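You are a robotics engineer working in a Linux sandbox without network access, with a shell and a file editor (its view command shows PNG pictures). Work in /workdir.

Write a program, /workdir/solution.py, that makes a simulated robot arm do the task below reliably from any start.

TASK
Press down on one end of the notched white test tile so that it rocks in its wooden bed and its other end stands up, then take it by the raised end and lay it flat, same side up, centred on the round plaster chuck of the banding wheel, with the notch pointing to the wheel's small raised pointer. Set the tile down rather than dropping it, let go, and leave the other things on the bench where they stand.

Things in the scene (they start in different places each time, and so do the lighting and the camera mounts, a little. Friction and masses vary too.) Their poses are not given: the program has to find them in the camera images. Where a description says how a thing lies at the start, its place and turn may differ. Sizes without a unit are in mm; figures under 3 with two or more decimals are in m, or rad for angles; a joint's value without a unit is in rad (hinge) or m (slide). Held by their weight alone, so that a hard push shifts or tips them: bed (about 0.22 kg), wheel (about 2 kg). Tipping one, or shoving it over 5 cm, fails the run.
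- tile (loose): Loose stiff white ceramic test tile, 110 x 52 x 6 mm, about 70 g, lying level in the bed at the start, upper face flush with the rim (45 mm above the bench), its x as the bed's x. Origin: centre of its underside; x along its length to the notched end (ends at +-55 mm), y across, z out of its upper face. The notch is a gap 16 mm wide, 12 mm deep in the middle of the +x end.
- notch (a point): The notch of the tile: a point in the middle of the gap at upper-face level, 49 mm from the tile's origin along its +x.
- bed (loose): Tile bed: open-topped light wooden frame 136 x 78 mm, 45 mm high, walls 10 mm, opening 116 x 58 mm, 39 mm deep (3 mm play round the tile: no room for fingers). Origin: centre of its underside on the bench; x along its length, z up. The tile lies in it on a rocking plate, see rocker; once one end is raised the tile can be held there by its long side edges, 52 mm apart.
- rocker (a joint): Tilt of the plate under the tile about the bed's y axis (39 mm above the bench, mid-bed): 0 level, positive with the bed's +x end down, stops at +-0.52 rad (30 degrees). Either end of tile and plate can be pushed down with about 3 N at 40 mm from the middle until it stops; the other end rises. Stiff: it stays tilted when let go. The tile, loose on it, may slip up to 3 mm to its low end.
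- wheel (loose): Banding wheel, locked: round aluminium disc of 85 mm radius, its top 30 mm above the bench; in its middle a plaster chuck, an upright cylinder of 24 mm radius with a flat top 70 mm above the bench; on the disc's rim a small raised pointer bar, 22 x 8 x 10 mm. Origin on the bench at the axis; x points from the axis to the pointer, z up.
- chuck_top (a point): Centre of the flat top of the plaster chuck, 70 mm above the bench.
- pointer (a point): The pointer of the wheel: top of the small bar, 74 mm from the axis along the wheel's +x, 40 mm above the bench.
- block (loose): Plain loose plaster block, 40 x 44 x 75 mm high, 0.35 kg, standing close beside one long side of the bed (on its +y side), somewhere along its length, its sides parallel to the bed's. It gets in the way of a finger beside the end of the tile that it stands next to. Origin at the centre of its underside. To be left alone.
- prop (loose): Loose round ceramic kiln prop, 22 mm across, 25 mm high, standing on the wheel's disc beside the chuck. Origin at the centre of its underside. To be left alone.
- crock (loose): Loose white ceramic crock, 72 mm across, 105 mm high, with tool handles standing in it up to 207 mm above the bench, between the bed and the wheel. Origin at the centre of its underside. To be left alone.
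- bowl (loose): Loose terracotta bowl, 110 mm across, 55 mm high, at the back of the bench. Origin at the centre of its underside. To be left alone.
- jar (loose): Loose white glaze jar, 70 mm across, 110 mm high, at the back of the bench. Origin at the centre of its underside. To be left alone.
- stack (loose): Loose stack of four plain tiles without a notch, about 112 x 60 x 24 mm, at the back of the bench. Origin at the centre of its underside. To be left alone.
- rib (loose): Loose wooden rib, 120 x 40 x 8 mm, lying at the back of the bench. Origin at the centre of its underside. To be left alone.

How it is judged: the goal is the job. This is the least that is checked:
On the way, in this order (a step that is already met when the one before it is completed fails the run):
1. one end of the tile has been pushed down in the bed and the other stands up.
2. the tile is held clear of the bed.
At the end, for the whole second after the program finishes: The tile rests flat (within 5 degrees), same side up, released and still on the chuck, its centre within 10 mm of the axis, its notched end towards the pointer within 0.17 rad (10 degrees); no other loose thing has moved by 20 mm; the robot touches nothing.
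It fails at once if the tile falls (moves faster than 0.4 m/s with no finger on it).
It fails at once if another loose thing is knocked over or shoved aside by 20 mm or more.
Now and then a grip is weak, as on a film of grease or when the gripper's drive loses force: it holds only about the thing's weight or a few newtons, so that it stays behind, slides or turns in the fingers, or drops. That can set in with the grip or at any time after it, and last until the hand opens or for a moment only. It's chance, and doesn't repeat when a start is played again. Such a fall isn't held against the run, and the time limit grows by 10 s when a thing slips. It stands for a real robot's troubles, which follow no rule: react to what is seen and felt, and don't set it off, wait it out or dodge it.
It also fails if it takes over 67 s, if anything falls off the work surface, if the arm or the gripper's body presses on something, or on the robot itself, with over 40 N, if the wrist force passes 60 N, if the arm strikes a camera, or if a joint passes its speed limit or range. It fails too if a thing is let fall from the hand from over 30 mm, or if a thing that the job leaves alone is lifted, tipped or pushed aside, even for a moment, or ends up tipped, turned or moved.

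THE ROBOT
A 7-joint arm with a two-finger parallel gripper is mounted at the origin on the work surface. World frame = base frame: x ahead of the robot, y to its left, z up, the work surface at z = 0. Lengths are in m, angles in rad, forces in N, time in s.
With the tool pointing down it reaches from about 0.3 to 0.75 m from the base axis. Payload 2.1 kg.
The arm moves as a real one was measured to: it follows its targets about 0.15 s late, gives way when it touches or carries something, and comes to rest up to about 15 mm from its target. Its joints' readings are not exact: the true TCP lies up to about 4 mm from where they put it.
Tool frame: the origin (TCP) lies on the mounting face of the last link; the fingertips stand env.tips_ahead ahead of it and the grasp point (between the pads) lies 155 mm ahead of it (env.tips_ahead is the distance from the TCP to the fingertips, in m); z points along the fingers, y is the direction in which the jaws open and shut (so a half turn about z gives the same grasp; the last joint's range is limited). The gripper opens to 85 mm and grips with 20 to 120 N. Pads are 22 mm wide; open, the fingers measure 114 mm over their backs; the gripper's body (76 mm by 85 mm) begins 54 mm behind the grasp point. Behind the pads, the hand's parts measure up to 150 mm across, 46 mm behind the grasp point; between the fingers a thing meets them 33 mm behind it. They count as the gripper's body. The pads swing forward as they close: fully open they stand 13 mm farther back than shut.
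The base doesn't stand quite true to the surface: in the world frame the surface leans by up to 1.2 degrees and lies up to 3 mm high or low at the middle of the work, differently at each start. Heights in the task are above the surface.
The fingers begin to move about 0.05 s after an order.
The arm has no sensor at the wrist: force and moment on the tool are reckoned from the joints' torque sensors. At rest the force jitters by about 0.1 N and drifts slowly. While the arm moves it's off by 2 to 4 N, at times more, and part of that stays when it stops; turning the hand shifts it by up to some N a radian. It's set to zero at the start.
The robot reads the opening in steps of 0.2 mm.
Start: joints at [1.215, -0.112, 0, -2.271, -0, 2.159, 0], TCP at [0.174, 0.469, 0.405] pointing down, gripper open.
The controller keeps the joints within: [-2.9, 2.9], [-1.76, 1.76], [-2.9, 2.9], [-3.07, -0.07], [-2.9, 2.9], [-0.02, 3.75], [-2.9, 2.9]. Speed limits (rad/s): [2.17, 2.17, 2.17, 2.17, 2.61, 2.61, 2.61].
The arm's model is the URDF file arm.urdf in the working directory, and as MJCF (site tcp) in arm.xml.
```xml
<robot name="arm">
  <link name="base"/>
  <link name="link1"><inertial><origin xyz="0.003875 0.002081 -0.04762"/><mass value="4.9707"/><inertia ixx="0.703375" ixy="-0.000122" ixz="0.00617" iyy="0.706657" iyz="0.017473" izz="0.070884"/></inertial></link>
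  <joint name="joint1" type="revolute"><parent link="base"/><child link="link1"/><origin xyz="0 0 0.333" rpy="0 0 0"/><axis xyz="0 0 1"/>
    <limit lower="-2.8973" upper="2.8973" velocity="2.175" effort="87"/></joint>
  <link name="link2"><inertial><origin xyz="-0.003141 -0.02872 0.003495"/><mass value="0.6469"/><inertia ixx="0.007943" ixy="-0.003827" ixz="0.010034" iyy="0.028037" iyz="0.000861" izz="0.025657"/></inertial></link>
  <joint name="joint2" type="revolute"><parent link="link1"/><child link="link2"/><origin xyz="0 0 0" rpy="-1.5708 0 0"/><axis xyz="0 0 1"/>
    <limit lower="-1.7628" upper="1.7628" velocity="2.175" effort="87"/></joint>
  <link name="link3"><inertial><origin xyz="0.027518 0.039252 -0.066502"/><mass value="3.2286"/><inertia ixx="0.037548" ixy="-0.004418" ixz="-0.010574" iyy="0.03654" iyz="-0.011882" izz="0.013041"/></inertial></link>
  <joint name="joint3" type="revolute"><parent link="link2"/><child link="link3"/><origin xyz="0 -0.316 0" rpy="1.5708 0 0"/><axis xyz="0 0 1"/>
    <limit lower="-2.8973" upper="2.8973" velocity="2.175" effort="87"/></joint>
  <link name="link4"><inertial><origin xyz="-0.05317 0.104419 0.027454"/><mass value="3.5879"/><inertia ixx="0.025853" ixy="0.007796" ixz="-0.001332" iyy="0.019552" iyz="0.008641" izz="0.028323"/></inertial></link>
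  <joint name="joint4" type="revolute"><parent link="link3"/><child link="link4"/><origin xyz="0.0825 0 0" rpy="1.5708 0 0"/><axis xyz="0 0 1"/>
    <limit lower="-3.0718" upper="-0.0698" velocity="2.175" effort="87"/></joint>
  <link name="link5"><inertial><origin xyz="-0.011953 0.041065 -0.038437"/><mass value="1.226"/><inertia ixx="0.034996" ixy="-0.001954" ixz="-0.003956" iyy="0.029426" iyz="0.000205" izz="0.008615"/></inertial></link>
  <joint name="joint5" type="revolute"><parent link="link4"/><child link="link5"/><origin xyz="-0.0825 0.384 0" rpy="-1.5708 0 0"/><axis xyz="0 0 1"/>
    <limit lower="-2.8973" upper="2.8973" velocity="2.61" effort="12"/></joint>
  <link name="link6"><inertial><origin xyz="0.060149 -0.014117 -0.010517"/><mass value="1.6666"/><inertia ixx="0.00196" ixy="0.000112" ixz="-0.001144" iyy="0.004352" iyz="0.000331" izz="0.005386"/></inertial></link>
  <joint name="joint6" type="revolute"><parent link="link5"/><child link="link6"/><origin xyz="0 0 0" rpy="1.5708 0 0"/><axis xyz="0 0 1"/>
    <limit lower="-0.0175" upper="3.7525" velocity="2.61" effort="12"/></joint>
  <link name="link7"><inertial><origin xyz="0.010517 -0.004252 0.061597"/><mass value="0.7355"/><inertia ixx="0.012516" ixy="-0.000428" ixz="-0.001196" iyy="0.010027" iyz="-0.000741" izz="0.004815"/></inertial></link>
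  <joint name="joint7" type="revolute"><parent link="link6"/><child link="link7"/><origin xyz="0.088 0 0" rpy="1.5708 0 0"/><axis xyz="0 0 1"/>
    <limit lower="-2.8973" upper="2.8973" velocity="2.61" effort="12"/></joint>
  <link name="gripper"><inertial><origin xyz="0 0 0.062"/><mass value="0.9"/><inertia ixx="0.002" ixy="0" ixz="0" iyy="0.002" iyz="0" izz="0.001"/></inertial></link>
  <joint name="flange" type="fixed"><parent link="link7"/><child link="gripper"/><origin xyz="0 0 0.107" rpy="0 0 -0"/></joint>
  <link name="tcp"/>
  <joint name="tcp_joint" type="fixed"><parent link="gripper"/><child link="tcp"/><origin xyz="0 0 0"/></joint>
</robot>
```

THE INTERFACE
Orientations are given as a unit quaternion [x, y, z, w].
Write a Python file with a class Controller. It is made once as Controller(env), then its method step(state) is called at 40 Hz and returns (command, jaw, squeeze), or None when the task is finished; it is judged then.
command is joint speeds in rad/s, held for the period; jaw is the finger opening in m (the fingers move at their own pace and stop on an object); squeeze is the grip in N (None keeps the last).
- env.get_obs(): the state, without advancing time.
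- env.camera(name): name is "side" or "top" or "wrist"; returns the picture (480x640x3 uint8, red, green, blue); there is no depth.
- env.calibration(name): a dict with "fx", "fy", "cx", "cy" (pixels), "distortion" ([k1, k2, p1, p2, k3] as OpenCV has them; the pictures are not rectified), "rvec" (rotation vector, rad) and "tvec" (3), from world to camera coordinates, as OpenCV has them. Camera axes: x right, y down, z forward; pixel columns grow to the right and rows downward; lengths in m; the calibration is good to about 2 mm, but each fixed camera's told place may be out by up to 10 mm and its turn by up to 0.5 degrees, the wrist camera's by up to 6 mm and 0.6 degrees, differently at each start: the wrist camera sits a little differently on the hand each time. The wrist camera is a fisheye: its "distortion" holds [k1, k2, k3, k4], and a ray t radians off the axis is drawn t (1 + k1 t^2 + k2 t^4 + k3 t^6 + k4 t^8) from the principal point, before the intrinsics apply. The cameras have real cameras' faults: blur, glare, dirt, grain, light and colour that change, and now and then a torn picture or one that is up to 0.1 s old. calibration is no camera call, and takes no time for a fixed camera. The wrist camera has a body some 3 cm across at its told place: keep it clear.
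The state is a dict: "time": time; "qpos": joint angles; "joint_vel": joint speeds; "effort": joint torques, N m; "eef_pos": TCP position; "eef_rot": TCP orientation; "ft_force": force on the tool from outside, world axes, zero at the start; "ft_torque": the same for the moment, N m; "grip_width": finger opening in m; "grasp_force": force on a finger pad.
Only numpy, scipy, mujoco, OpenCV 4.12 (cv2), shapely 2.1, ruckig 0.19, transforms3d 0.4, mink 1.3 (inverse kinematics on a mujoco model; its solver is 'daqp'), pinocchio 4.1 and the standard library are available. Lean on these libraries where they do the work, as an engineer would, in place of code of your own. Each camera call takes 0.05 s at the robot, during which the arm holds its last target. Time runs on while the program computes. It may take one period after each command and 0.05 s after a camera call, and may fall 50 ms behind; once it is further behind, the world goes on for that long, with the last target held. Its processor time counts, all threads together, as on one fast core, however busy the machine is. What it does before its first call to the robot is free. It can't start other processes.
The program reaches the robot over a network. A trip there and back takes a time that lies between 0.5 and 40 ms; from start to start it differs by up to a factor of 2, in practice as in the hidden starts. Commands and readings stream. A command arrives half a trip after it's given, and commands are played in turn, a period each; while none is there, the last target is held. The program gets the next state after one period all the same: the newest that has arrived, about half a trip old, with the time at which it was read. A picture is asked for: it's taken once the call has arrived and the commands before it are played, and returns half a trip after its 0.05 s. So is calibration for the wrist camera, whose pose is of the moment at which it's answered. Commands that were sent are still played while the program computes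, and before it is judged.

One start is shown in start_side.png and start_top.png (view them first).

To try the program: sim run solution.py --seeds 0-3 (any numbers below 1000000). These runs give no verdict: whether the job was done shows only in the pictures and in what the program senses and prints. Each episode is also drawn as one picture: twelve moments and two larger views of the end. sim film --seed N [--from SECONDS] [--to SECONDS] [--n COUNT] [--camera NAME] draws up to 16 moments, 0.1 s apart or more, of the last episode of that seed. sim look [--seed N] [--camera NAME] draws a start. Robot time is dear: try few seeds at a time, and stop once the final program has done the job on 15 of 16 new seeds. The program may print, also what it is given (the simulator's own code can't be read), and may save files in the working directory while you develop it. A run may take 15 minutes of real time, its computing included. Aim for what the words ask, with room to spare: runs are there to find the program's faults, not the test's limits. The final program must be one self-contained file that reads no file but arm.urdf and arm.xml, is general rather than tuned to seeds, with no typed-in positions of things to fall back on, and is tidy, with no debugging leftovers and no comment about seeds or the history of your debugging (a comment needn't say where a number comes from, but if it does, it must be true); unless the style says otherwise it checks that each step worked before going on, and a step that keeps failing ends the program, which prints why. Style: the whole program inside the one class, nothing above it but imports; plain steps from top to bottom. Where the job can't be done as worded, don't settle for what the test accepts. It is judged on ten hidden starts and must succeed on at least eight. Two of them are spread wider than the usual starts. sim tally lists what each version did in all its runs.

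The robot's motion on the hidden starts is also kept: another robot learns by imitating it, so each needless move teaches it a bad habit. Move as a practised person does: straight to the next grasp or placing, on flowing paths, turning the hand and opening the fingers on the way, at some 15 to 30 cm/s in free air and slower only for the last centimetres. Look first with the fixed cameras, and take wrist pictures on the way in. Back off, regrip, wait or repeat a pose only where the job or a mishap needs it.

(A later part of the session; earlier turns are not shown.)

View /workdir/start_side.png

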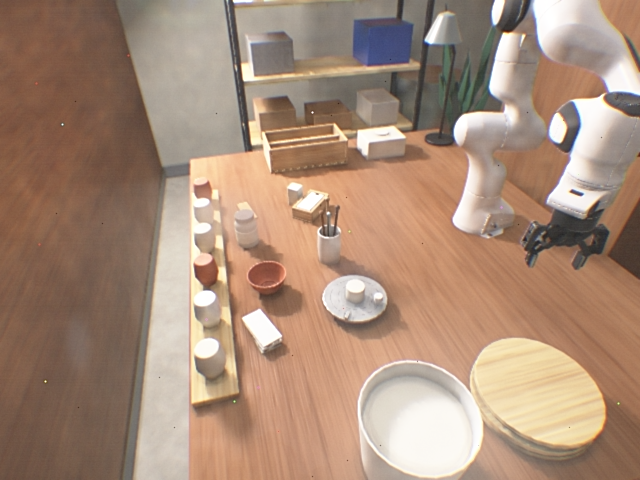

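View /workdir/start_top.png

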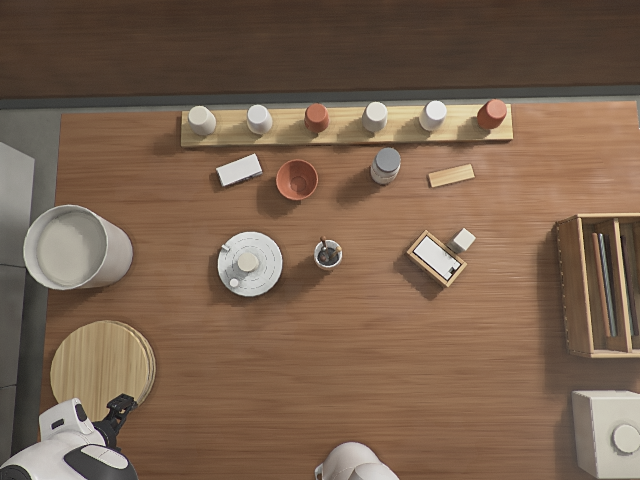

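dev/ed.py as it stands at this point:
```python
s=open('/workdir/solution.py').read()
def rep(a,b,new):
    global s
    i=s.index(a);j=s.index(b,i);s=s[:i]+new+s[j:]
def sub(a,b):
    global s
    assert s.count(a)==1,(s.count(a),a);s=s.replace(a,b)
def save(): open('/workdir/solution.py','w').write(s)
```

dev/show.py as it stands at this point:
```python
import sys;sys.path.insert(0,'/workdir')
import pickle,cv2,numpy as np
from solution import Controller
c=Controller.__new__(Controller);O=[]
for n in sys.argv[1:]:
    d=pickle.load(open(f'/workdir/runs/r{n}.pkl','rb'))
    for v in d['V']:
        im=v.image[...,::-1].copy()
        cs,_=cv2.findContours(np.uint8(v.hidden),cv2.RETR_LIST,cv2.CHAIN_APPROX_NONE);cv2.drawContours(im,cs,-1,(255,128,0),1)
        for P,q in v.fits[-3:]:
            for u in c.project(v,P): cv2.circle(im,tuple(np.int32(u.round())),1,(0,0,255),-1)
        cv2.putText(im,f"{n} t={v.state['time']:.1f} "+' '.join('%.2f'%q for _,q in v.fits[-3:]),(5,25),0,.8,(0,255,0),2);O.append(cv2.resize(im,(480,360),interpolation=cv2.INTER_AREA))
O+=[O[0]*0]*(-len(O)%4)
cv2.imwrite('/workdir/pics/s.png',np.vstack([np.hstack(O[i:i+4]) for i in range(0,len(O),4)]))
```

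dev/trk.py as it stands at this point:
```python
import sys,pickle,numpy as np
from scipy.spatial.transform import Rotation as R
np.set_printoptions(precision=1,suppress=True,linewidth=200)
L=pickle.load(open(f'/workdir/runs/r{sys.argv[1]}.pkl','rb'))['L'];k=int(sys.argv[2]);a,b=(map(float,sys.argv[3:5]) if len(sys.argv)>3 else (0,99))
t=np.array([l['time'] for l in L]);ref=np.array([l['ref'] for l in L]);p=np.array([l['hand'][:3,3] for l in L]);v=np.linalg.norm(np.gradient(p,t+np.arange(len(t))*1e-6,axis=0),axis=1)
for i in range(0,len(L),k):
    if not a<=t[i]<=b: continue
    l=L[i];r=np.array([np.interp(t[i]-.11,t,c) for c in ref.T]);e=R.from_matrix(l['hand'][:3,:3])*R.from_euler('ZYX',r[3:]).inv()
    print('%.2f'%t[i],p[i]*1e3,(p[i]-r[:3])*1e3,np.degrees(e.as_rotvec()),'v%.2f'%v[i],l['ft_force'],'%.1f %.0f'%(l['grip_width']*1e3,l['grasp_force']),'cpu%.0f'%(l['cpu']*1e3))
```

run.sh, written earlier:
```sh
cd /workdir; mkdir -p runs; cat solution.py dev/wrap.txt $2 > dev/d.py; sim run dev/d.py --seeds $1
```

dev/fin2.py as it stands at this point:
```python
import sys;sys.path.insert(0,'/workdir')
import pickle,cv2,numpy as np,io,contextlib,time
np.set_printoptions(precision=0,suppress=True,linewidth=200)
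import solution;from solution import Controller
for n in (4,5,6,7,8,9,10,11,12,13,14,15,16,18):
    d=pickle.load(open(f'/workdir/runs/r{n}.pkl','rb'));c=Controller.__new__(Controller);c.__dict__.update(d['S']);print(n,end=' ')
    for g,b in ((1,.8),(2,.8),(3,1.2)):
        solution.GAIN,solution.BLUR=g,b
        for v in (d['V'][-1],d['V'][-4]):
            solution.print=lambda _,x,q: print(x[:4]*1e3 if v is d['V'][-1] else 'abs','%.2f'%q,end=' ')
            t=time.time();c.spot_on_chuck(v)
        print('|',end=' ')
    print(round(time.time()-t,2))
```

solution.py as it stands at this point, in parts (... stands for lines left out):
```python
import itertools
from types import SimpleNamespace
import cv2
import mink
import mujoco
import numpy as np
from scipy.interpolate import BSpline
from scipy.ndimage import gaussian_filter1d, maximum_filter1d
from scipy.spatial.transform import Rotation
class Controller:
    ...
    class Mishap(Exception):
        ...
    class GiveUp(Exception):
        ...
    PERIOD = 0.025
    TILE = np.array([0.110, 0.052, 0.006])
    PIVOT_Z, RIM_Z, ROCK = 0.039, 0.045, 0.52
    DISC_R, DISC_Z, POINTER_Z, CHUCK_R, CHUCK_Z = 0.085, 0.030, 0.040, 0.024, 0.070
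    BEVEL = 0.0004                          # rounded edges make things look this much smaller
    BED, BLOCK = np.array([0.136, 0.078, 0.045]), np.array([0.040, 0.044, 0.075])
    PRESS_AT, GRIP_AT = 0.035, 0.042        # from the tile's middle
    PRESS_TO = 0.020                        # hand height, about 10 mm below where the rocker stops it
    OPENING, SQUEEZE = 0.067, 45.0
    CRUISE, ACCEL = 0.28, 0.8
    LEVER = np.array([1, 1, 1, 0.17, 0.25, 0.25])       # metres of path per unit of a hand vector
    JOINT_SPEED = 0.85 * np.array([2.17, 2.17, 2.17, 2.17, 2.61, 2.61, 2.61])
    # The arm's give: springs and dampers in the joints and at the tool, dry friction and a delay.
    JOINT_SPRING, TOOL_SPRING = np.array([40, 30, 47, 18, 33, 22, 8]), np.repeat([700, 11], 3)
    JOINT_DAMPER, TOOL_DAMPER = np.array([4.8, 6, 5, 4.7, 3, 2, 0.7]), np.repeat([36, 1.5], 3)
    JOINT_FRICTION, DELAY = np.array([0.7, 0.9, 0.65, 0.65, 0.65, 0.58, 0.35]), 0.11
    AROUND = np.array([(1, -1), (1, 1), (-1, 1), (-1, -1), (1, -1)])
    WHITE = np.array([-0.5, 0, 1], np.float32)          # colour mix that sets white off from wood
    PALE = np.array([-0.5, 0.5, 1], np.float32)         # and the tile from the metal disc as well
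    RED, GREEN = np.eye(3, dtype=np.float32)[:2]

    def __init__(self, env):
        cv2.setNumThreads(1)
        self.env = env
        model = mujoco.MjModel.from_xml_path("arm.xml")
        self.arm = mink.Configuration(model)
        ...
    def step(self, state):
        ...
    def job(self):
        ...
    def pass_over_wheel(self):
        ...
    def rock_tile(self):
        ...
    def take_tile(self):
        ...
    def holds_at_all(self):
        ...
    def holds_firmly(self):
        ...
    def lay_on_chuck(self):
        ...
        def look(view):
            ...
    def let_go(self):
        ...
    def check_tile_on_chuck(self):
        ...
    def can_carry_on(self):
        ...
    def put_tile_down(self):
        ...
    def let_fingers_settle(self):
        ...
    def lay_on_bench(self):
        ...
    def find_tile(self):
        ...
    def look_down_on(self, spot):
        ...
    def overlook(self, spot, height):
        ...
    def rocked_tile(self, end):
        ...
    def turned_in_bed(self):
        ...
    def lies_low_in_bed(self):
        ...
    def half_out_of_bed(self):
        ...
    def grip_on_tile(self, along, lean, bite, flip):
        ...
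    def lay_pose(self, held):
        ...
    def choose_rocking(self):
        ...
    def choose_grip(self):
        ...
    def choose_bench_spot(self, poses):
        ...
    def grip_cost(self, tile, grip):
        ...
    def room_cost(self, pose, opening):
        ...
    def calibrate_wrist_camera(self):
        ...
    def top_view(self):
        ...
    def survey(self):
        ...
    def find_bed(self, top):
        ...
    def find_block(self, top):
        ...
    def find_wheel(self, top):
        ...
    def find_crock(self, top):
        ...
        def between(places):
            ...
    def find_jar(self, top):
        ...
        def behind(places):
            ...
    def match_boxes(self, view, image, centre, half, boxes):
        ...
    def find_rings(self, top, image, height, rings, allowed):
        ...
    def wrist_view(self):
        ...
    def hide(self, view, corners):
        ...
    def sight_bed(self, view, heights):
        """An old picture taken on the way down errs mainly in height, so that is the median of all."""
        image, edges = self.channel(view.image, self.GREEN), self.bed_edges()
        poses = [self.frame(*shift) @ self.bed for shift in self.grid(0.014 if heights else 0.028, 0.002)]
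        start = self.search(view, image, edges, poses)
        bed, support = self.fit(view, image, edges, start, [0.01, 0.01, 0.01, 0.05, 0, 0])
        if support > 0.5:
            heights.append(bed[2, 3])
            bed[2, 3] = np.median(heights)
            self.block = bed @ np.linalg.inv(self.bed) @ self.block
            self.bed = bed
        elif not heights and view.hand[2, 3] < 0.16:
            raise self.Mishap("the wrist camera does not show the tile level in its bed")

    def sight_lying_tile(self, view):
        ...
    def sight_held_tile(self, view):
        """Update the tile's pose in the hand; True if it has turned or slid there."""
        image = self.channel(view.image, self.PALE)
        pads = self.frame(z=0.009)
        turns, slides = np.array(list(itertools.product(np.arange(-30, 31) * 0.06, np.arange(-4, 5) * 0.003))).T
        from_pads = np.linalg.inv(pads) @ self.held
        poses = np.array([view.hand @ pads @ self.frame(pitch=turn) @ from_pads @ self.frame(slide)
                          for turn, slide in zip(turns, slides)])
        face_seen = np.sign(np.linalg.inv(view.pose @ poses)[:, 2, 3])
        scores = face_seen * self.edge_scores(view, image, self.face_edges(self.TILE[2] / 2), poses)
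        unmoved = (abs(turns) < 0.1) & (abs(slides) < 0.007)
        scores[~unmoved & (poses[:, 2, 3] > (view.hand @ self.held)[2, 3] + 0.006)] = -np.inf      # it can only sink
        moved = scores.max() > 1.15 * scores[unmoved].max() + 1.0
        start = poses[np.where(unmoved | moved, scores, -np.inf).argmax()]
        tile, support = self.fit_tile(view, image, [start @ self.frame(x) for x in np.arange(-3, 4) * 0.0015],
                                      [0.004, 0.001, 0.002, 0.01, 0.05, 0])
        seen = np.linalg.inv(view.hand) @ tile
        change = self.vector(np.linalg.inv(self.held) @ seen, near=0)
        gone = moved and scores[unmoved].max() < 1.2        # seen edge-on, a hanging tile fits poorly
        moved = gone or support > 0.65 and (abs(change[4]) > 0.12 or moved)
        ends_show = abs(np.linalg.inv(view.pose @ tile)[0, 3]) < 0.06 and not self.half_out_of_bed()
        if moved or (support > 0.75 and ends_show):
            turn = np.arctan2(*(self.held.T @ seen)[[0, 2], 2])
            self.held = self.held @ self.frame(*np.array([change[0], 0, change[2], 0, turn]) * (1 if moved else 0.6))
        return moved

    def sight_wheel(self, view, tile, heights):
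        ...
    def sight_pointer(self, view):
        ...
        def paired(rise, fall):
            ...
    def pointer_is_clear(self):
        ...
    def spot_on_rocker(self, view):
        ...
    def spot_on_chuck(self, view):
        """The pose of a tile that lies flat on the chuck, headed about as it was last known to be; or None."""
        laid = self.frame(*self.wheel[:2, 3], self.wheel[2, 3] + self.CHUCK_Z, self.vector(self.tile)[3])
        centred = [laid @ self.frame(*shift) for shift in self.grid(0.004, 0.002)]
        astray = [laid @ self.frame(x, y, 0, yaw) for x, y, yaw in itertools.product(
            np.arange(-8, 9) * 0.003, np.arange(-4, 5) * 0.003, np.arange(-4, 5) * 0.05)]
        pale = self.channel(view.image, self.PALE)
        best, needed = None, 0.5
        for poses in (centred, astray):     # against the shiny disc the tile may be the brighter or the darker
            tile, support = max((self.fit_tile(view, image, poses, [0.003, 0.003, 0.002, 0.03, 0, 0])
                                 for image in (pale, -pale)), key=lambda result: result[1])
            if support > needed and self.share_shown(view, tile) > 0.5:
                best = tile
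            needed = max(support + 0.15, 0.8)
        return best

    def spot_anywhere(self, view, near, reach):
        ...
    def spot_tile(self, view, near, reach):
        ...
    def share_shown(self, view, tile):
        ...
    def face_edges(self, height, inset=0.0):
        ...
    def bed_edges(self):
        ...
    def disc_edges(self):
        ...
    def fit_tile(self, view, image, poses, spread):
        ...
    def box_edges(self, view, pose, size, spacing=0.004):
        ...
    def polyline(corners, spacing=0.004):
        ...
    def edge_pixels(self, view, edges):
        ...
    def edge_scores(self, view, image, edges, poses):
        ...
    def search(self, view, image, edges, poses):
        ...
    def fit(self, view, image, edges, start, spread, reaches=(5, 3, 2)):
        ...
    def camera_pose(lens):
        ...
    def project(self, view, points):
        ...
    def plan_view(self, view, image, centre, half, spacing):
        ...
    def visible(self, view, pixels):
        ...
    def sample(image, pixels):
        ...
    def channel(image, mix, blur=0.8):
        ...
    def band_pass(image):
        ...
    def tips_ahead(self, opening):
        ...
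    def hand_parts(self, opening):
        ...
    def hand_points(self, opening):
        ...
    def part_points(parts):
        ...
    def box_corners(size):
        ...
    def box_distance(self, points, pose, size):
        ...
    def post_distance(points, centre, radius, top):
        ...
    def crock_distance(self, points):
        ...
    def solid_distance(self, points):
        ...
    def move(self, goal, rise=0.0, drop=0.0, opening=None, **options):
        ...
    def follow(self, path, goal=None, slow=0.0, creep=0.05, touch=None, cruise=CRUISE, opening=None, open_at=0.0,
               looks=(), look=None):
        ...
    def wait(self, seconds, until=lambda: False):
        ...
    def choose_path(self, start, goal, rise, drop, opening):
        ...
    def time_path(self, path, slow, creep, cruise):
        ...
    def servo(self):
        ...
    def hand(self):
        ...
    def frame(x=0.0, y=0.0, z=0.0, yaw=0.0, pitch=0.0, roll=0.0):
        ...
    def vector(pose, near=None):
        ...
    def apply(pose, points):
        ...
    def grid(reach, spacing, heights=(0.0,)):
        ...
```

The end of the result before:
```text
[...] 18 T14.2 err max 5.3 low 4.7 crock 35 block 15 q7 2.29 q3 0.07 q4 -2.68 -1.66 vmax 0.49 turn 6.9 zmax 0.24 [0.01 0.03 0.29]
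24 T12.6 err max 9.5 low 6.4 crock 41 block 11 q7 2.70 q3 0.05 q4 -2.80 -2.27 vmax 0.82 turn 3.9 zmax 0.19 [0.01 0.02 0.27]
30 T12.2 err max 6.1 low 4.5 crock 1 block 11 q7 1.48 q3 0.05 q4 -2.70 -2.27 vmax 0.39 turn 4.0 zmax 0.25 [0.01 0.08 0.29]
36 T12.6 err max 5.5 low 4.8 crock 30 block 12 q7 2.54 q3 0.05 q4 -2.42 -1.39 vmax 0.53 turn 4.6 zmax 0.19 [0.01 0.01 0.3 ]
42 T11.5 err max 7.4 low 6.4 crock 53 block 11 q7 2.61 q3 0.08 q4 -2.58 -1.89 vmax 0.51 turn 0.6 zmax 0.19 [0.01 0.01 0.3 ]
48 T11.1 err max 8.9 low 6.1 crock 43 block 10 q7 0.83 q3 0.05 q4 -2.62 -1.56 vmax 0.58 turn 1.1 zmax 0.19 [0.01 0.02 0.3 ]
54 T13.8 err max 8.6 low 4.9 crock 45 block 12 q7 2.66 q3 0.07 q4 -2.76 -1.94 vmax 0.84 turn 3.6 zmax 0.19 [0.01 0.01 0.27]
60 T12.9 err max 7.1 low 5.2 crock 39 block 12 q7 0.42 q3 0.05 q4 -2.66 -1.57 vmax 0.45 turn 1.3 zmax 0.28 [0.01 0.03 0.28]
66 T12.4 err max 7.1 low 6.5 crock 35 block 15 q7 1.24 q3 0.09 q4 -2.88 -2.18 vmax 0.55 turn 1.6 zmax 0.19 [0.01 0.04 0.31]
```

```bash
cd /workdir && python - <<'E'
import sys;sys.path.insert(0,'dev')
from ed import rep,sub,save
sub("""            self.block = bed @ np.linalg.inv(self.bed) @ self.block
            self.bed = bed
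""","""            shift = bed[:2, 3] - self.bed[:2, 3]            # the top camera's error, which its neighbours share
            self.crock, self.jar = self.crock + shift, self.jar + shift
            self.bed, self.block = bed, bed @ np.linalg.inv(self.bed) @ self.block
""".replace("which its neighbours share","the same for all it showed"))
save()
E
cat > dev/inj3.txt <<'E'

Wrapped = Controller
class Controller(Wrapped):
    n=0
    def lay_pose(s,held): return s.wheel@s.frame(0,0,s.CHUCK_Z,.2*(s.n==0))@np.linalg.inv(held)
    def check_tile_on_chuck(s):
        s.n+=1;super().check_tile_on_chuck()
E
sh dev/run.sh 53 dev/inj3.txt; sim tally | tail -2
```

```text
seed 53: ran (37.48 s, 2.27 s of it while the program computed)
  peaks (forces smoothed over 0.04 s; joint_speed as a share of its limit): {'wrist_N': 23.08, 'joint_speed': 0.79}
  printed:
    13.7 s: the tile does not lie true on the chuck
    20.8 s: the tile has turned in the fingers
    The tile was set down on the chuck, but the last picture is too poor to confirm it.
    log 24
seed 53 drawn, picture: /workdir/pics/film_28_53.png
1 run
version 15, dev/d.py: 1 runs, on seeds 53; peak wrist force 23 N, highest fall 6 mm, largest shift of a thing to be left alone 0 mm
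The program as it stands hasn't run.
```

```bash
cd /workdir && python dev/show.py 24; python dev/trk.py 24 6 13 22 | cut -c1-130
```

View /workdir/pics/s.png

```text
13.04 [482.6 256.1  74.5] [ 2.6 -0.3 -2.5] [-0.  -0.3 -0. ] v0.08 [ 4.1 -4.4 -0.6] 67.1 0 cpu0
13.19 [483.5 256.2  97.8] [ 3.6 -0.2 -1.6] [-0.1 -0.4 -0. ] v0.22 [ 3.8 -4.6 -0.7] 67.1 0 cpu0
13.34 [481.9 257.1 130.9] [1.9 0.7 3.8] [ 0.  -0.4 -0. ] v0.17 [ 3.2 -4.1  1.9] 67.1 0 cpu0
13.49 [478.6 256.8 142.6] [-1.4  0.5  3.2] [-0.1 -0.1 -0. ] v0.02 [ 1.7 -4.7  1.1] 67.1 0 cpu0
13.71 [477.8 255.6 140.9] [-2.2 -0.8  0.3] [-0.2  0.1 -0.1] v0.00 [ 2.2 -4.2 -0.5] 67.1 0 cpu132
13.97 [477.8 255.6 140.9] [-2.2 -0.8  0.2] [-0.2  0.1 -0.1] v0.00 [ 2.1 -4.1 -0.6] 77.2 0 cpu0
14.12 [477.8 255.7 142.7] [-2.1 -0.7 -2.1] [-0.2 -0.   0. ] v0.03 [ 2.3 -4.  -1.8] 85.0 0 cpu2
14.28 [478.  256.2 147.2] [-1.9 -0.1 -1.6] [ 0.2 -0.1  0.3] v0.03 [ 2.1 -5.1 -2.1] 85.0 0 cpu0
14.43 [479.2 257.1 152.2] [-0.7  0.9 -0.3] [0.5 0.1 0.6] v0.04 [ 2.6 -5.3 -1.7] 85.0 0 cpu0
14.57 [481.  256.6 157.6] [1.1 0.6 1. ] [ 0.1 -0.1  0.4] v0.03 [ 2.6 -4.2  0.5] 85.0 0 cpu0
14.72 [479.8 255.9 161. ] [-0.1  0.1  1.1] [-0.2  0.1  0.2] v0.02 [ 3.5 -3.4  0.8] 85.0 0 cpu0
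14.88 [479.6 254.3 163. ] [-0.3 -1.3  0.4] [-0.4  0.2 -0. ] v0.01 [ 3.7 -4.3  2.1] 85.0 0 cpu0
15.03 [480.  254.7 163.4] [ 0.2 -0.8 -0.3] [-0.5  0.2 -0.2] v0.01 [ 3.3 -2.8  2. ] 85.0 0 cpu0
15.18 [479.8 254.1 160.9] [-0.  -1.4 -0.3] [-0.4  0.2 -0.3] v0.02 [ 2.7 -4.6  1.9] 85.0 0 cpu0
15.32 [479.6 254.  159.9] [-0.2 -1.4 -0.1] [-0.4  0.3 -0.3] v0.00 [ 2.6 -4.7  1.8] 85.0 0 cpu0
15.47 [479.6 254.  159.9] [-0.2 -1.4 -0.1] [-0.4  0.3 -0.3] v0.00 [ 2.6 -4.3  2.1] 85.0 0 cpu0
16.10 [479.6 254.  159.9] [-0.2 -1.4 -0.2] [-0.4  0.3 -0.3] v0.00 [ 2.7 -4.1  1.7] 85.0 0 cpu1
16.25 [480.3 254.5 162.3] [ 0.5 -1.  -2. ] [-0.3  0.1 -0.3] v0.06 [ 3.1 -4.4 -0.2] 85.0 0 cpu0
16.40 [482.3 255.8 181.2] [ 2.5  0.4 -2.9] [ 0.1 -0.7 -0.2] v0.20 [ 3.7 -4.2 -0.6] 85.0 0 cpu0
16.55 [481.9 255.9 220. ] [2.1 0.5 0.6] [ 0.2 -0.9 -0.2] v0.29 [ 3.7 -4.7  0.5] 85.0 0 cpu2
16.70 [481.3 255.9 254.6] [1.5 0.5 5. ] [ 0.2 -0.9 -0.2] v0.14 [ 3.2 -3.9  2.3] 85.0 0 cpu1
16.85 [480.8 255.9 264.1] [1.  0.4 1.8] [ 0.1 -0.8 -0.2] v0.00 [ 4.3 -4.4  1.3] 85.0 0 cpu1
17.00 [479.9 255.6 260.9] [0.1 0.1 0.2] [-0.  -0.4 -0.1] v0.03 [ 3.5 -4.6  0.9] 85.0 0 cpu0
17.15 [479.6 255.8 259.3] [-0.2  0.3 -0.7] [-0.  -0.2 -0.1] v0.00 [ 3.4 -4.9  1.4] 85.0 0 cpu0
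17.37 [479.5 256.  259.3] [-0.3  0.5 -0.7] [ 0.  -0.2 -0. ] v0.00 [ 3.3 -5.   1.6] 85.0 0 cpu657
18.17 [479.4 256.  259.3] [-0.4  0.5 -0.4] [ 0.  -0.2  0. ] v0.00 [ 3.  -5.   1.5] 75.0 0 cpu0
18.32 [479.8 254.6 256.5] [-0.1 -0.7  2.9] [-0.   0.   0.1] v0.07 [ 2.7 -5.4  4.4] 67.1 0 cpu2
18.47 [481.2 254.3 234.3] [ 0.7 -0.7  3.4] [-0.   0.3  0.3] v0.23 [ 3.4 -4.9  2.3] 67.1 0 cpu0
18.62 [482.6 254.2 191.8] [ 1.2 -0.2 -1. ] [-0.1  0.3  0.5] v0.31 [ 2.8 -3.6  0.8] 67.1 0 cpu1
18.77 [483.8 254.2 149.3] [ 1.6  0.3 -3.9] [-0.1  0.3  0.5] v0.24 [ 3.7 -3.7 -0.6] 67.1 0 cpu0
18.98 [484.1 253.6 112.6] [ 1.1  0.3 -1.3] [-0.1  0.2  0.4] v0.12 [ 1.4 -3.2  1.6] 67.1 0 cpu0
19.20 [482.7 252.8  92.5] [-0.3 -0.5  1.6] [-0.1  0.2  0.4] v0.08 [ 2.3 -3.7  0.5] 67.1 0 cpu0
19.35 [482.5 252.6  82.1] [-0.6 -0.7  1.4] [-0.1  0.2  0.4] v0.06 [ 3.4 -1.7  0.4] 67.1 0 cpu0
19.50 [482.8 252.7  74.1] [-0.2 -0.5  0.4] [-0.1  0.1  0.4] v0.05 [ 3.6 -2.5  0.5] 67.1 0 cpu0
19.65 [483.2 252.9  67.6] [ 0.1 -0.4 -0.6] [-0.1  0.1  0.4] v0.04 [ 4.2 -2.9  0.3] 67.1 0 cpu0
19.80 [483.2 252.9  65.6] [ 0.1 -0.4 -1.1] [-0.1  0.1  0.4] v0.00 [ 3.8 -2.9  0.5] 66.4 0 cpu0
19.95 [483.3 252.9  65.9] [ 0.2 -0.3 -0.9] [-0.1  0.1  0.4] v0.01 [ 3.2 -3.   1.4] 50.6 48 cpu0
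20.10 [483.4 253.   66. ] [ 0.3 -0.3 -1.2] [-0.1  0.1  0.4] v0.00 [ 3.6 -2.8  0.1] 50.6 48 cpu0
20.25 [484.4 253.5  70.9] [ 1.3  0.3 -3.6] [ 0.1 -0.2  0.4] v0.08 [ 3.3 -2.5 -1.8] 50.6 48 cpu0
20.47 [483.9 253.4  98. ] [ 0.8  0.1 -1.5] [ 0.1 -0.2  0.4] v0.17 [ 2.  -3.5  0.1] 50.6 48 cpu1
20.62 [483.1 253.  119.1] [-0.  -0.2  8.7] [ 0.2 -0.3  0.4] v0.05 [ 2.1 -4.6  3.4] 50.6 48 cpu0
20.83 [480.  251.4 111.9] [-3.  -1.8  1. ] [-0.2  0.4  0.3] v0.03 [ 2.5 -4.1  0.3] 50.6 48 cpu1
20.98 [479.7 251.2 110.8] [-3.4 -2.  -0.1] [-0.3  0.5  0.2] v0.00 [ 2.5 -4.1  0.9] 50.6 48 cpu0
21.13 [480.1 251.4 111.3] [-3.  -1.8 -1.3] [-0.2  0.5  0.1] v0.02 [ 2.3 -4.1 -0. ] 50.6 48 cpu0
21.28 [484.7 253.9 120.7] [ 1.6  0.6 -2.7] [ 0.2 -0.3  0. ] v0.11 [ 2.4 -3.9 -0.6] 50.6 48 cpu0
21.43 [486.7 255.  139.8] [ 3.6  1.7 -1.9] [ 0.3 -0.6 -0. ] v0.15 [ 3.6 -4.2 -0.4] 50.6 48 cpu0
21.58 [486.2 254.9 166.5] [ 3.1  1.7 -0.4] [ 0.3 -0.5 -0. ] v0.19 [ 4.2 -4.5  0.3] 50.6 48 cpu0
21.73 [484.3 252.2 189.7] [2.7 2.3 2.3] [ 0.3 -0.4 -0.5] v0.12 [ 4.7 -3.9  1.6] 50.6 48 cpu0
21.88 [478.5 239.  199.9] [2.1 1.5 0.5] [ 0.1 -0.1 -1.2] v0.16 [ 4.1 -3.5  1.2] 50.6 48 cpu0
```

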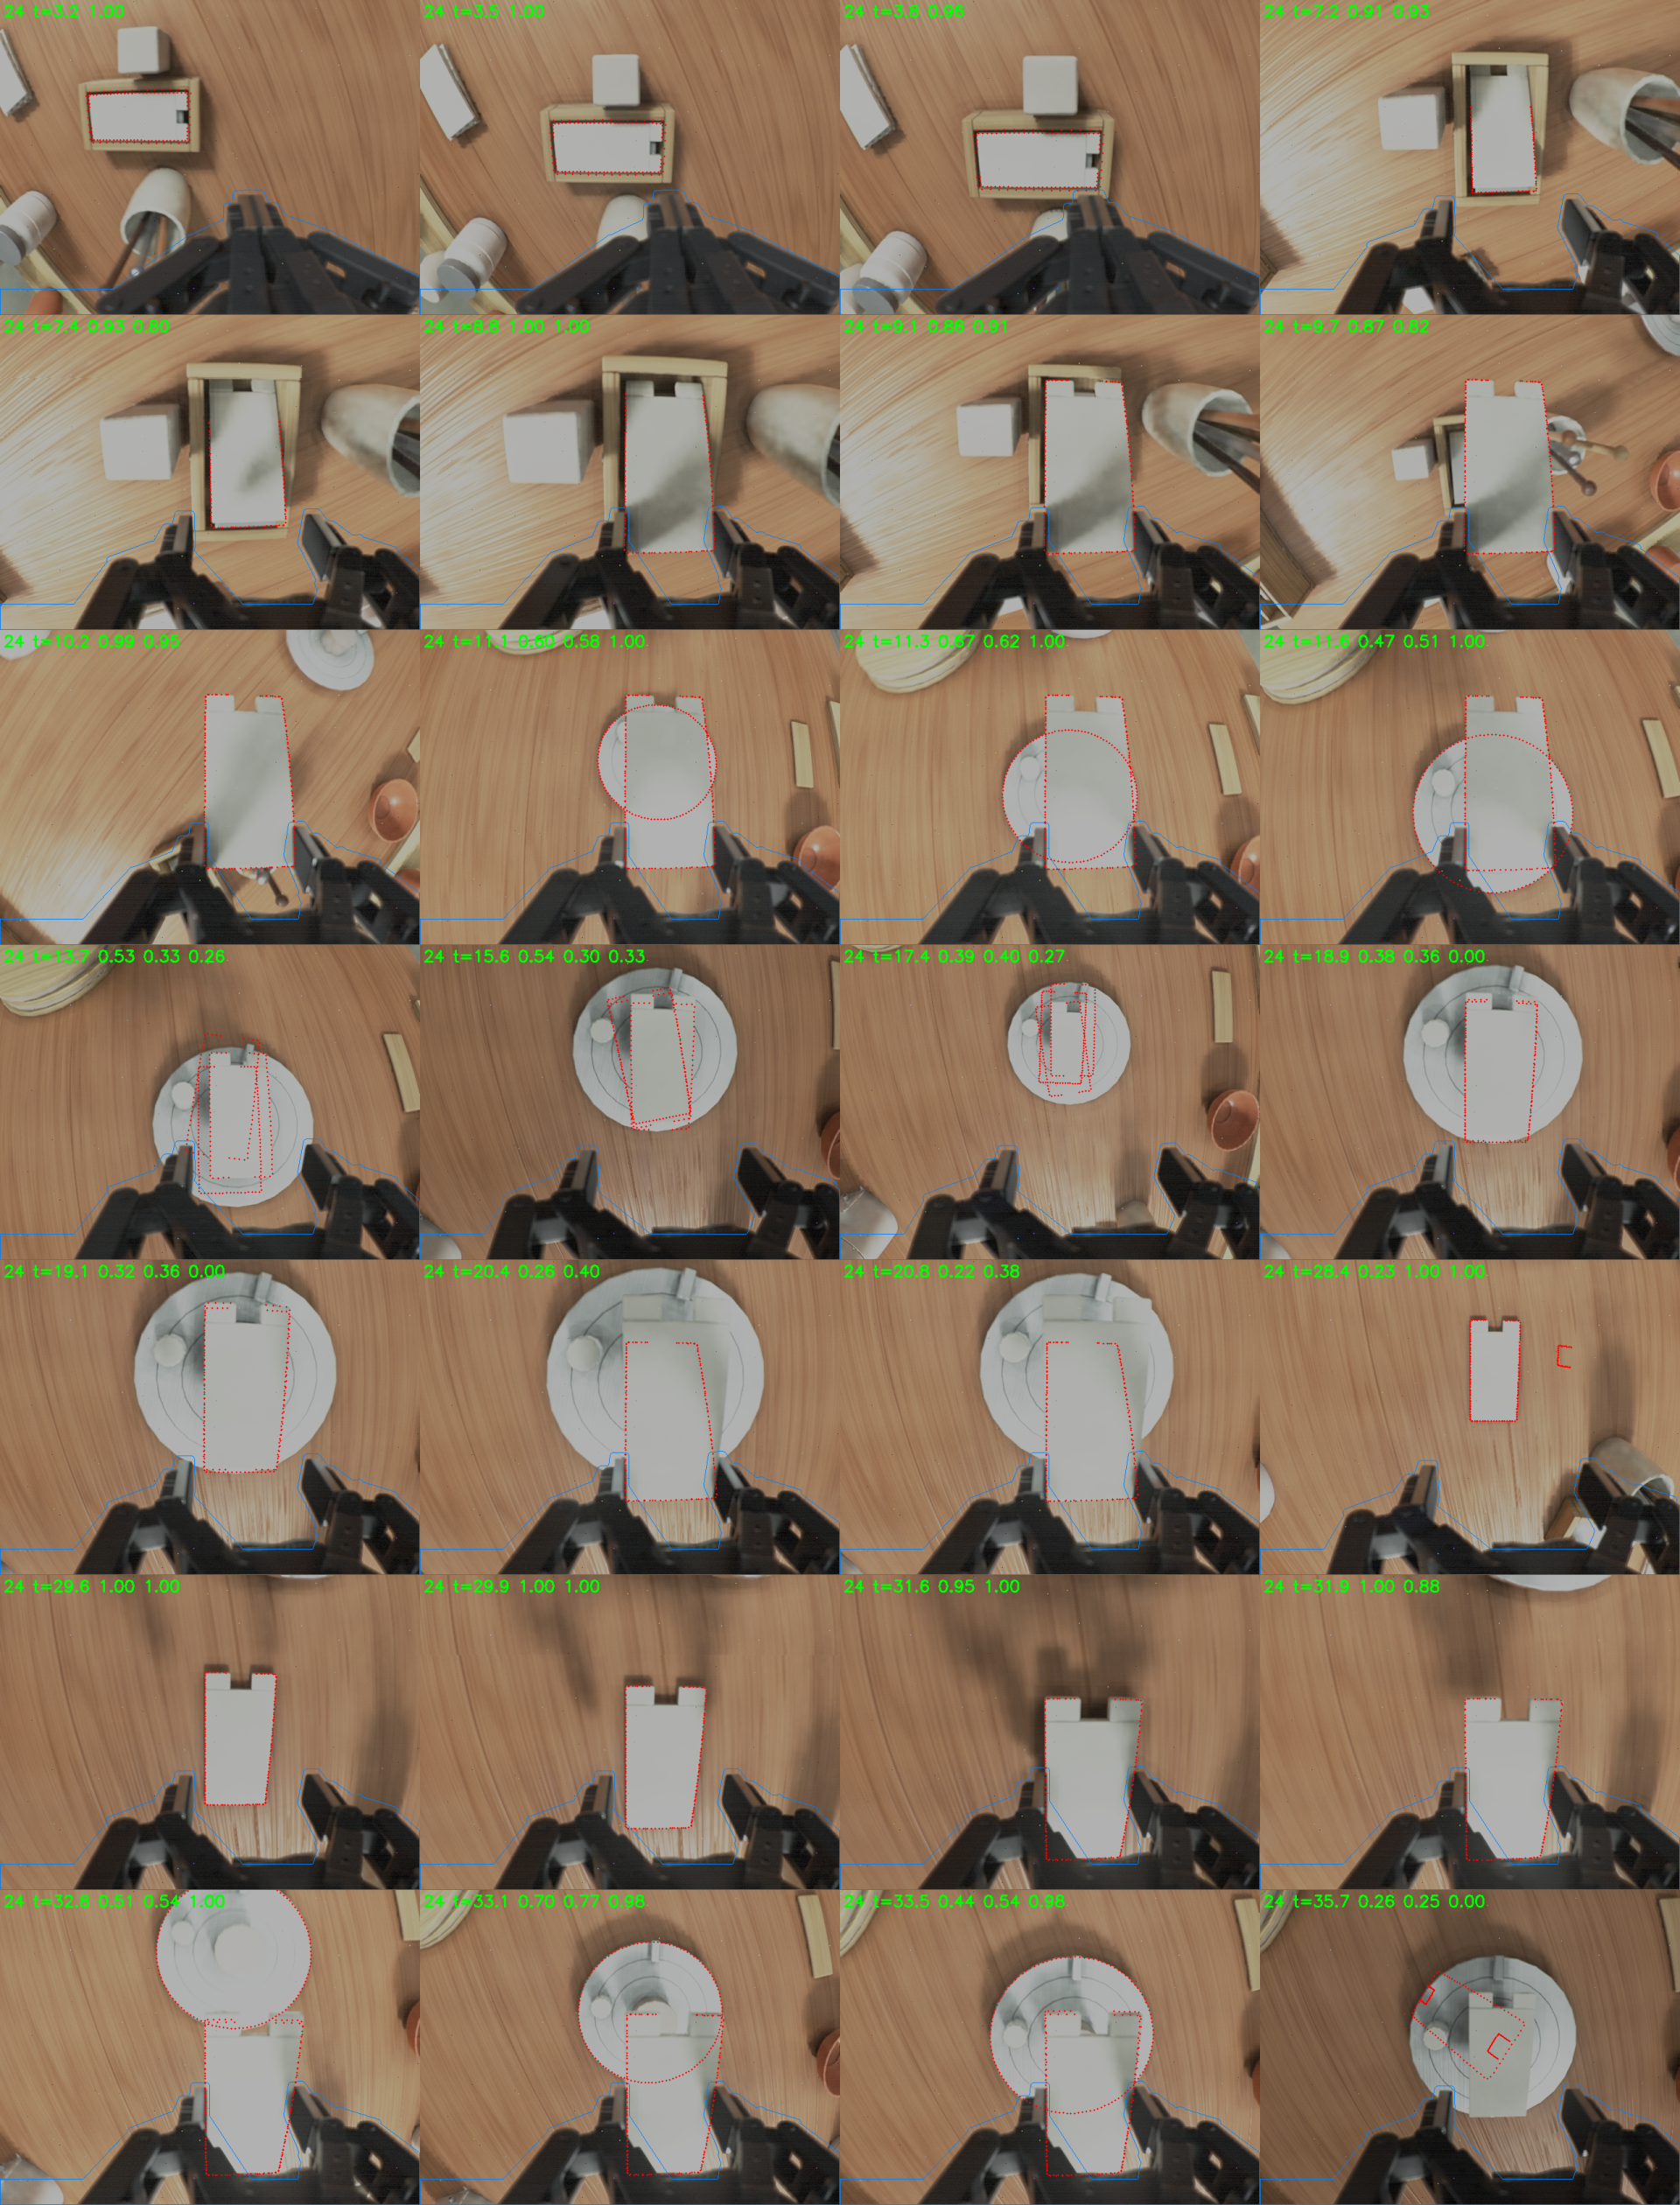

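```bash
cd /workdir && python - <<'E'
import sys;sys.path.insert(0,'dev')
from ed import rep,sub,save
sub("""        gone = moved and scores[unmoved].max() < 1.2        # seen edge-on, a hanging tile fits poorly
""","""        # A tile hanging edge-on fits poorly; over the wood it is enough that its old outline has gone.
        over_wood = np.linalg.norm(view.hand[:2, 3] - self.wheel[:2, 3]) > 0.2
        gone = moved and over_wood and scores[unmoved].max() < 1.2
""")
save()
E
cat > dev/fin2.py <<'E'
import sys;sys.path.insert(0,'/workdir')
import pickle,cv2,numpy as np
np.set_printoptions(precision=0,suppress=True,linewidth=200)
from solution import Controller
for n in (3,4,5,6,7,8,9,10,11,12,13,14,15,16,18,19,20,21,23,24):
    d=pickle.load(open(f'/workdir/runs/r{n}.pkl','rb'));c=Controller.__new__(Controller);c.__dict__.update(d['S']);print(n,end=' ')
    w=c.wheel@c.frame(z=.07);v=d['V'][-1]
    for mix,b in ((c.PALE,.8),(-c.PALE,.8),(np.float32([0,4,-4]),1.2),(np.float32([2,2,-4]),1.2)):
        im=c.channel(v.image,mix,b)
        T,q=c.fit_tile(v,im,[w@c.frame(*s) for s in c.grid(.004,.002)],[.003,.003,.002,.03,0,0])
        q2=c.fit_tile(v,im,[w@c.frame(*s,1.) for s in c.grid(.004,.002)],[.003,.003,.002,.03,0,0])[1]
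        print('%-22s %.2f/%.2f |'%(c.vector(np.linalg.inv(w)@T,near=0)[[0,1,3]]*1e3,q,q2),end=' ')
    print()
E
python dev/fin2.py
```

```text
3 [-7.  0. 13.]          0.46/0.13 | [-2.  4. -5.]          0.26/0.13 | [-2.  6.  1.]          0.23/0.07 | [-2.  7.  1.]          0.21/0.13 | 
4 [ 0.  1. -4.]          0.96/0.10 | [-4.  3. -3.]          0.30/0.30 | [ 3. -2. -2.]          0.53/0.04 | [-3. -2. -4.]          0.54/0.10 | 
5 [-0.  3.  8.]          1.00/0.24 | [-4. -3. -4.]          0.33/0.26 | [-2.  1. 12.]          0.54/0.03 | [-0.  2.  7.]          0.99/0.08 | 
6 [  4.  -0. -22.]       0.51/0.22 | [ 1. -3.  6.]          0.37/0.20 | [  4.  -0. -21.]       0.52/0.12 | [ -1.  -0. -20.]       0.53/0.12 | 
7 [  0.   0. -23.]       0.56/0.19 | [ -3.   4. -17.]       0.37/0.23 | [ -0.  -1. -19.]       0.54/0.06 | [ -1.  -1. -19.]       0.54/0.01 | 
8 [-1.  1. -6.]          0.99/0.13 | [ 3. -3.  5.]          0.19/0.23 | [-3. -1. -9.]          0.47/0.07 | [ -3.  -1. -10.]       0.50/0.07 | 
9 [-1.  0. -7.]          0.97/0.24 | [  2.  -4. -18.]       0.22/0.19 | [ 4. -0.  1.]          0.57/0.04 | [ 4.  0. -6.]          0.70/0.05 | 
10 [ 1.  2. 19.]          0.94/0.26 | [ 4. -4. -8.]          0.35/0.17 | [ 2.  2. 11.]          0.76/0.14 | [ 1.  2. 17.]          0.89/0.11 | 
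11 [ 1. -2. 17.]          0.98/0.14 | [ -1.   6. -21.]       0.26/0.18 | [-0. -0.  0.]          0.34/0.04 | [ 1. -2.  8.]          0.91/0.05 | 
12 [ -3.   0. -38.]       0.49/0.14 | [ 5. -5. -6.]          0.28/0.16 | [ -1.  -1. -23.]       0.46/0.18 | [ -0.  -0. -26.]       0.49/0.17 | 
13 [ 0.  0. 19.]          0.89/0.20 | [ 2. -5. 11.]          0.37/0.27 | [ 0.  0. 23.]          0.96/0.19 | [ 0.  0. 24.]          0.98/0.16 | 
14 [ 1.  1. -6.]          0.72/0.19 | [-1. -2.  1.]          0.31/0.26 | [  1.   0. -12.]       0.99/0.09 | [  1.   0. -12.]       0.87/0.07 | 
15 [-1.  1.  6.]          0.77/0.21 | [ 3. -1. 12.]          0.37/0.30 | [-1.  2. -1.]          0.99/0.13 | [-1.  1. -2.]          0.90/0.12 | 
16 [ -2.   1. -31.]       0.51/0.12 | [ 4. -4. 30.]          0.27/0.26 | [ -3.   0. -30.]       0.97/0.13 | [ -3.   0. -28.]       0.94/0.11 | 
18 [  0.   1. -40.]       0.91/0.21 | [ -4.  -5. -10.]       0.39/0.19 | [ -0.   2. -36.]       0.79/0.07 | [ -1.   2. -38.]       0.79/0.08 | 
19 [ -0.  -0. -15.]       0.57/0.22 | [ 3. -6. -1.]          0.33/0.26 | [ 4.  1. 10.]          0.18/0.13 | [ -1.  -1. -14.]       0.42/0.16 | 
20 [-1.  2.  4.]          0.97/0.21 | [4. 4. 3.]             0.17/0.20 | [-1.  2.  6.]          0.91/0.06 | [-0.  2.  6.]          0.94/0.10 | 
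21 [ 2. -1.  5.]          0.99/0.23 | [-2. -5.  6.]          0.27/0.19 | [-4. -1.  6.]          0.64/0.06 | [-4. -1.  7.]          0.60/0.04 | 
23 [ 1. -3. 10.]          0.90/0.29 | [-5.  2.  0.]          0.22/0.21 | [ 0. -3.  7.]          0.96/0.08 | [ 0. -3.  6.]          0.91/0.06 | 
24 [ 1. -1.  4.]          0.48/0.20 | [-4. -0. -3.]          0.47/0.16 | [ 3. -0.  0.]          0.84/0.10 | [ 3. -0. -1.]          0.84/0.09 |
```

```bash
cd /workdir && python - <<'E'
import sys;sys.path.insert(0,'dev')
from ed import rep,sub,save
sub("""        pale = self.channel(view.image, self.PALE)
        best, needed""","""        images = self.channel(view.image, self.PALE), self.channel(view.image, self.WARM, blur=1.2)
        best, needed""")
sub("astray):     # against the shiny disc the tile may be the brighter or the darker","astray):")
sub("for image in (pale, -pale))","for image in images)")
sub("""    RED, GREEN =""","""    WARM = np.array([2, 2, -4], np.float32)             # the tile's tint, where the bluish disc is as bright
    RED, GREEN =""")
save()
E
python -c "import ast;ast.parse(open('solution.py').read())"; md5sum solution.py; sim run solution.py --seeds 200-203
```

```text
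88d99900b38f2ad98c7b078e151193e3  solution.py
seed 200: ran (13.55 s, 0.43 s of it while the program computed)
  peaks (forces smoothed over 0.04 s; joint_speed as a share of its limit): {'wrist_N': 13.98, 'joint_speed': 0.47}
seed 201: ran (13.82 s, 0.52 s of it while the program computed)
  peaks (forces smoothed over 0.04 s; joint_speed as a share of its limit): {'wrist_N': 13.0, 'joint_speed': 0.74}
seed 202: ran (14.34 s, 0.47 s of it while the program computed)
  peaks (forces smoothed over 0.04 s; joint_speed as a share of its limit): {'wrist_N': 18.07, 'joint_speed': 0.4}
seed 203: ran (14.52 s, 0.4 s of it while the program computed)
  peaks (forces smoothed over 0.04 s; joint_speed as a share of its limit): {'wrist_N': 17.29, 'joint_speed': 0.53}
seed 200 drawn, picture: /workdir/pics/film_32_200.png
seed 201 drawn, picture: /workdir/pics/film_32_201.png
seed 202 drawn, picture: /workdir/pics/film_32_202.png
seed 203 drawn, picture: /workdir/pics/film_32_203.png
4 run
```

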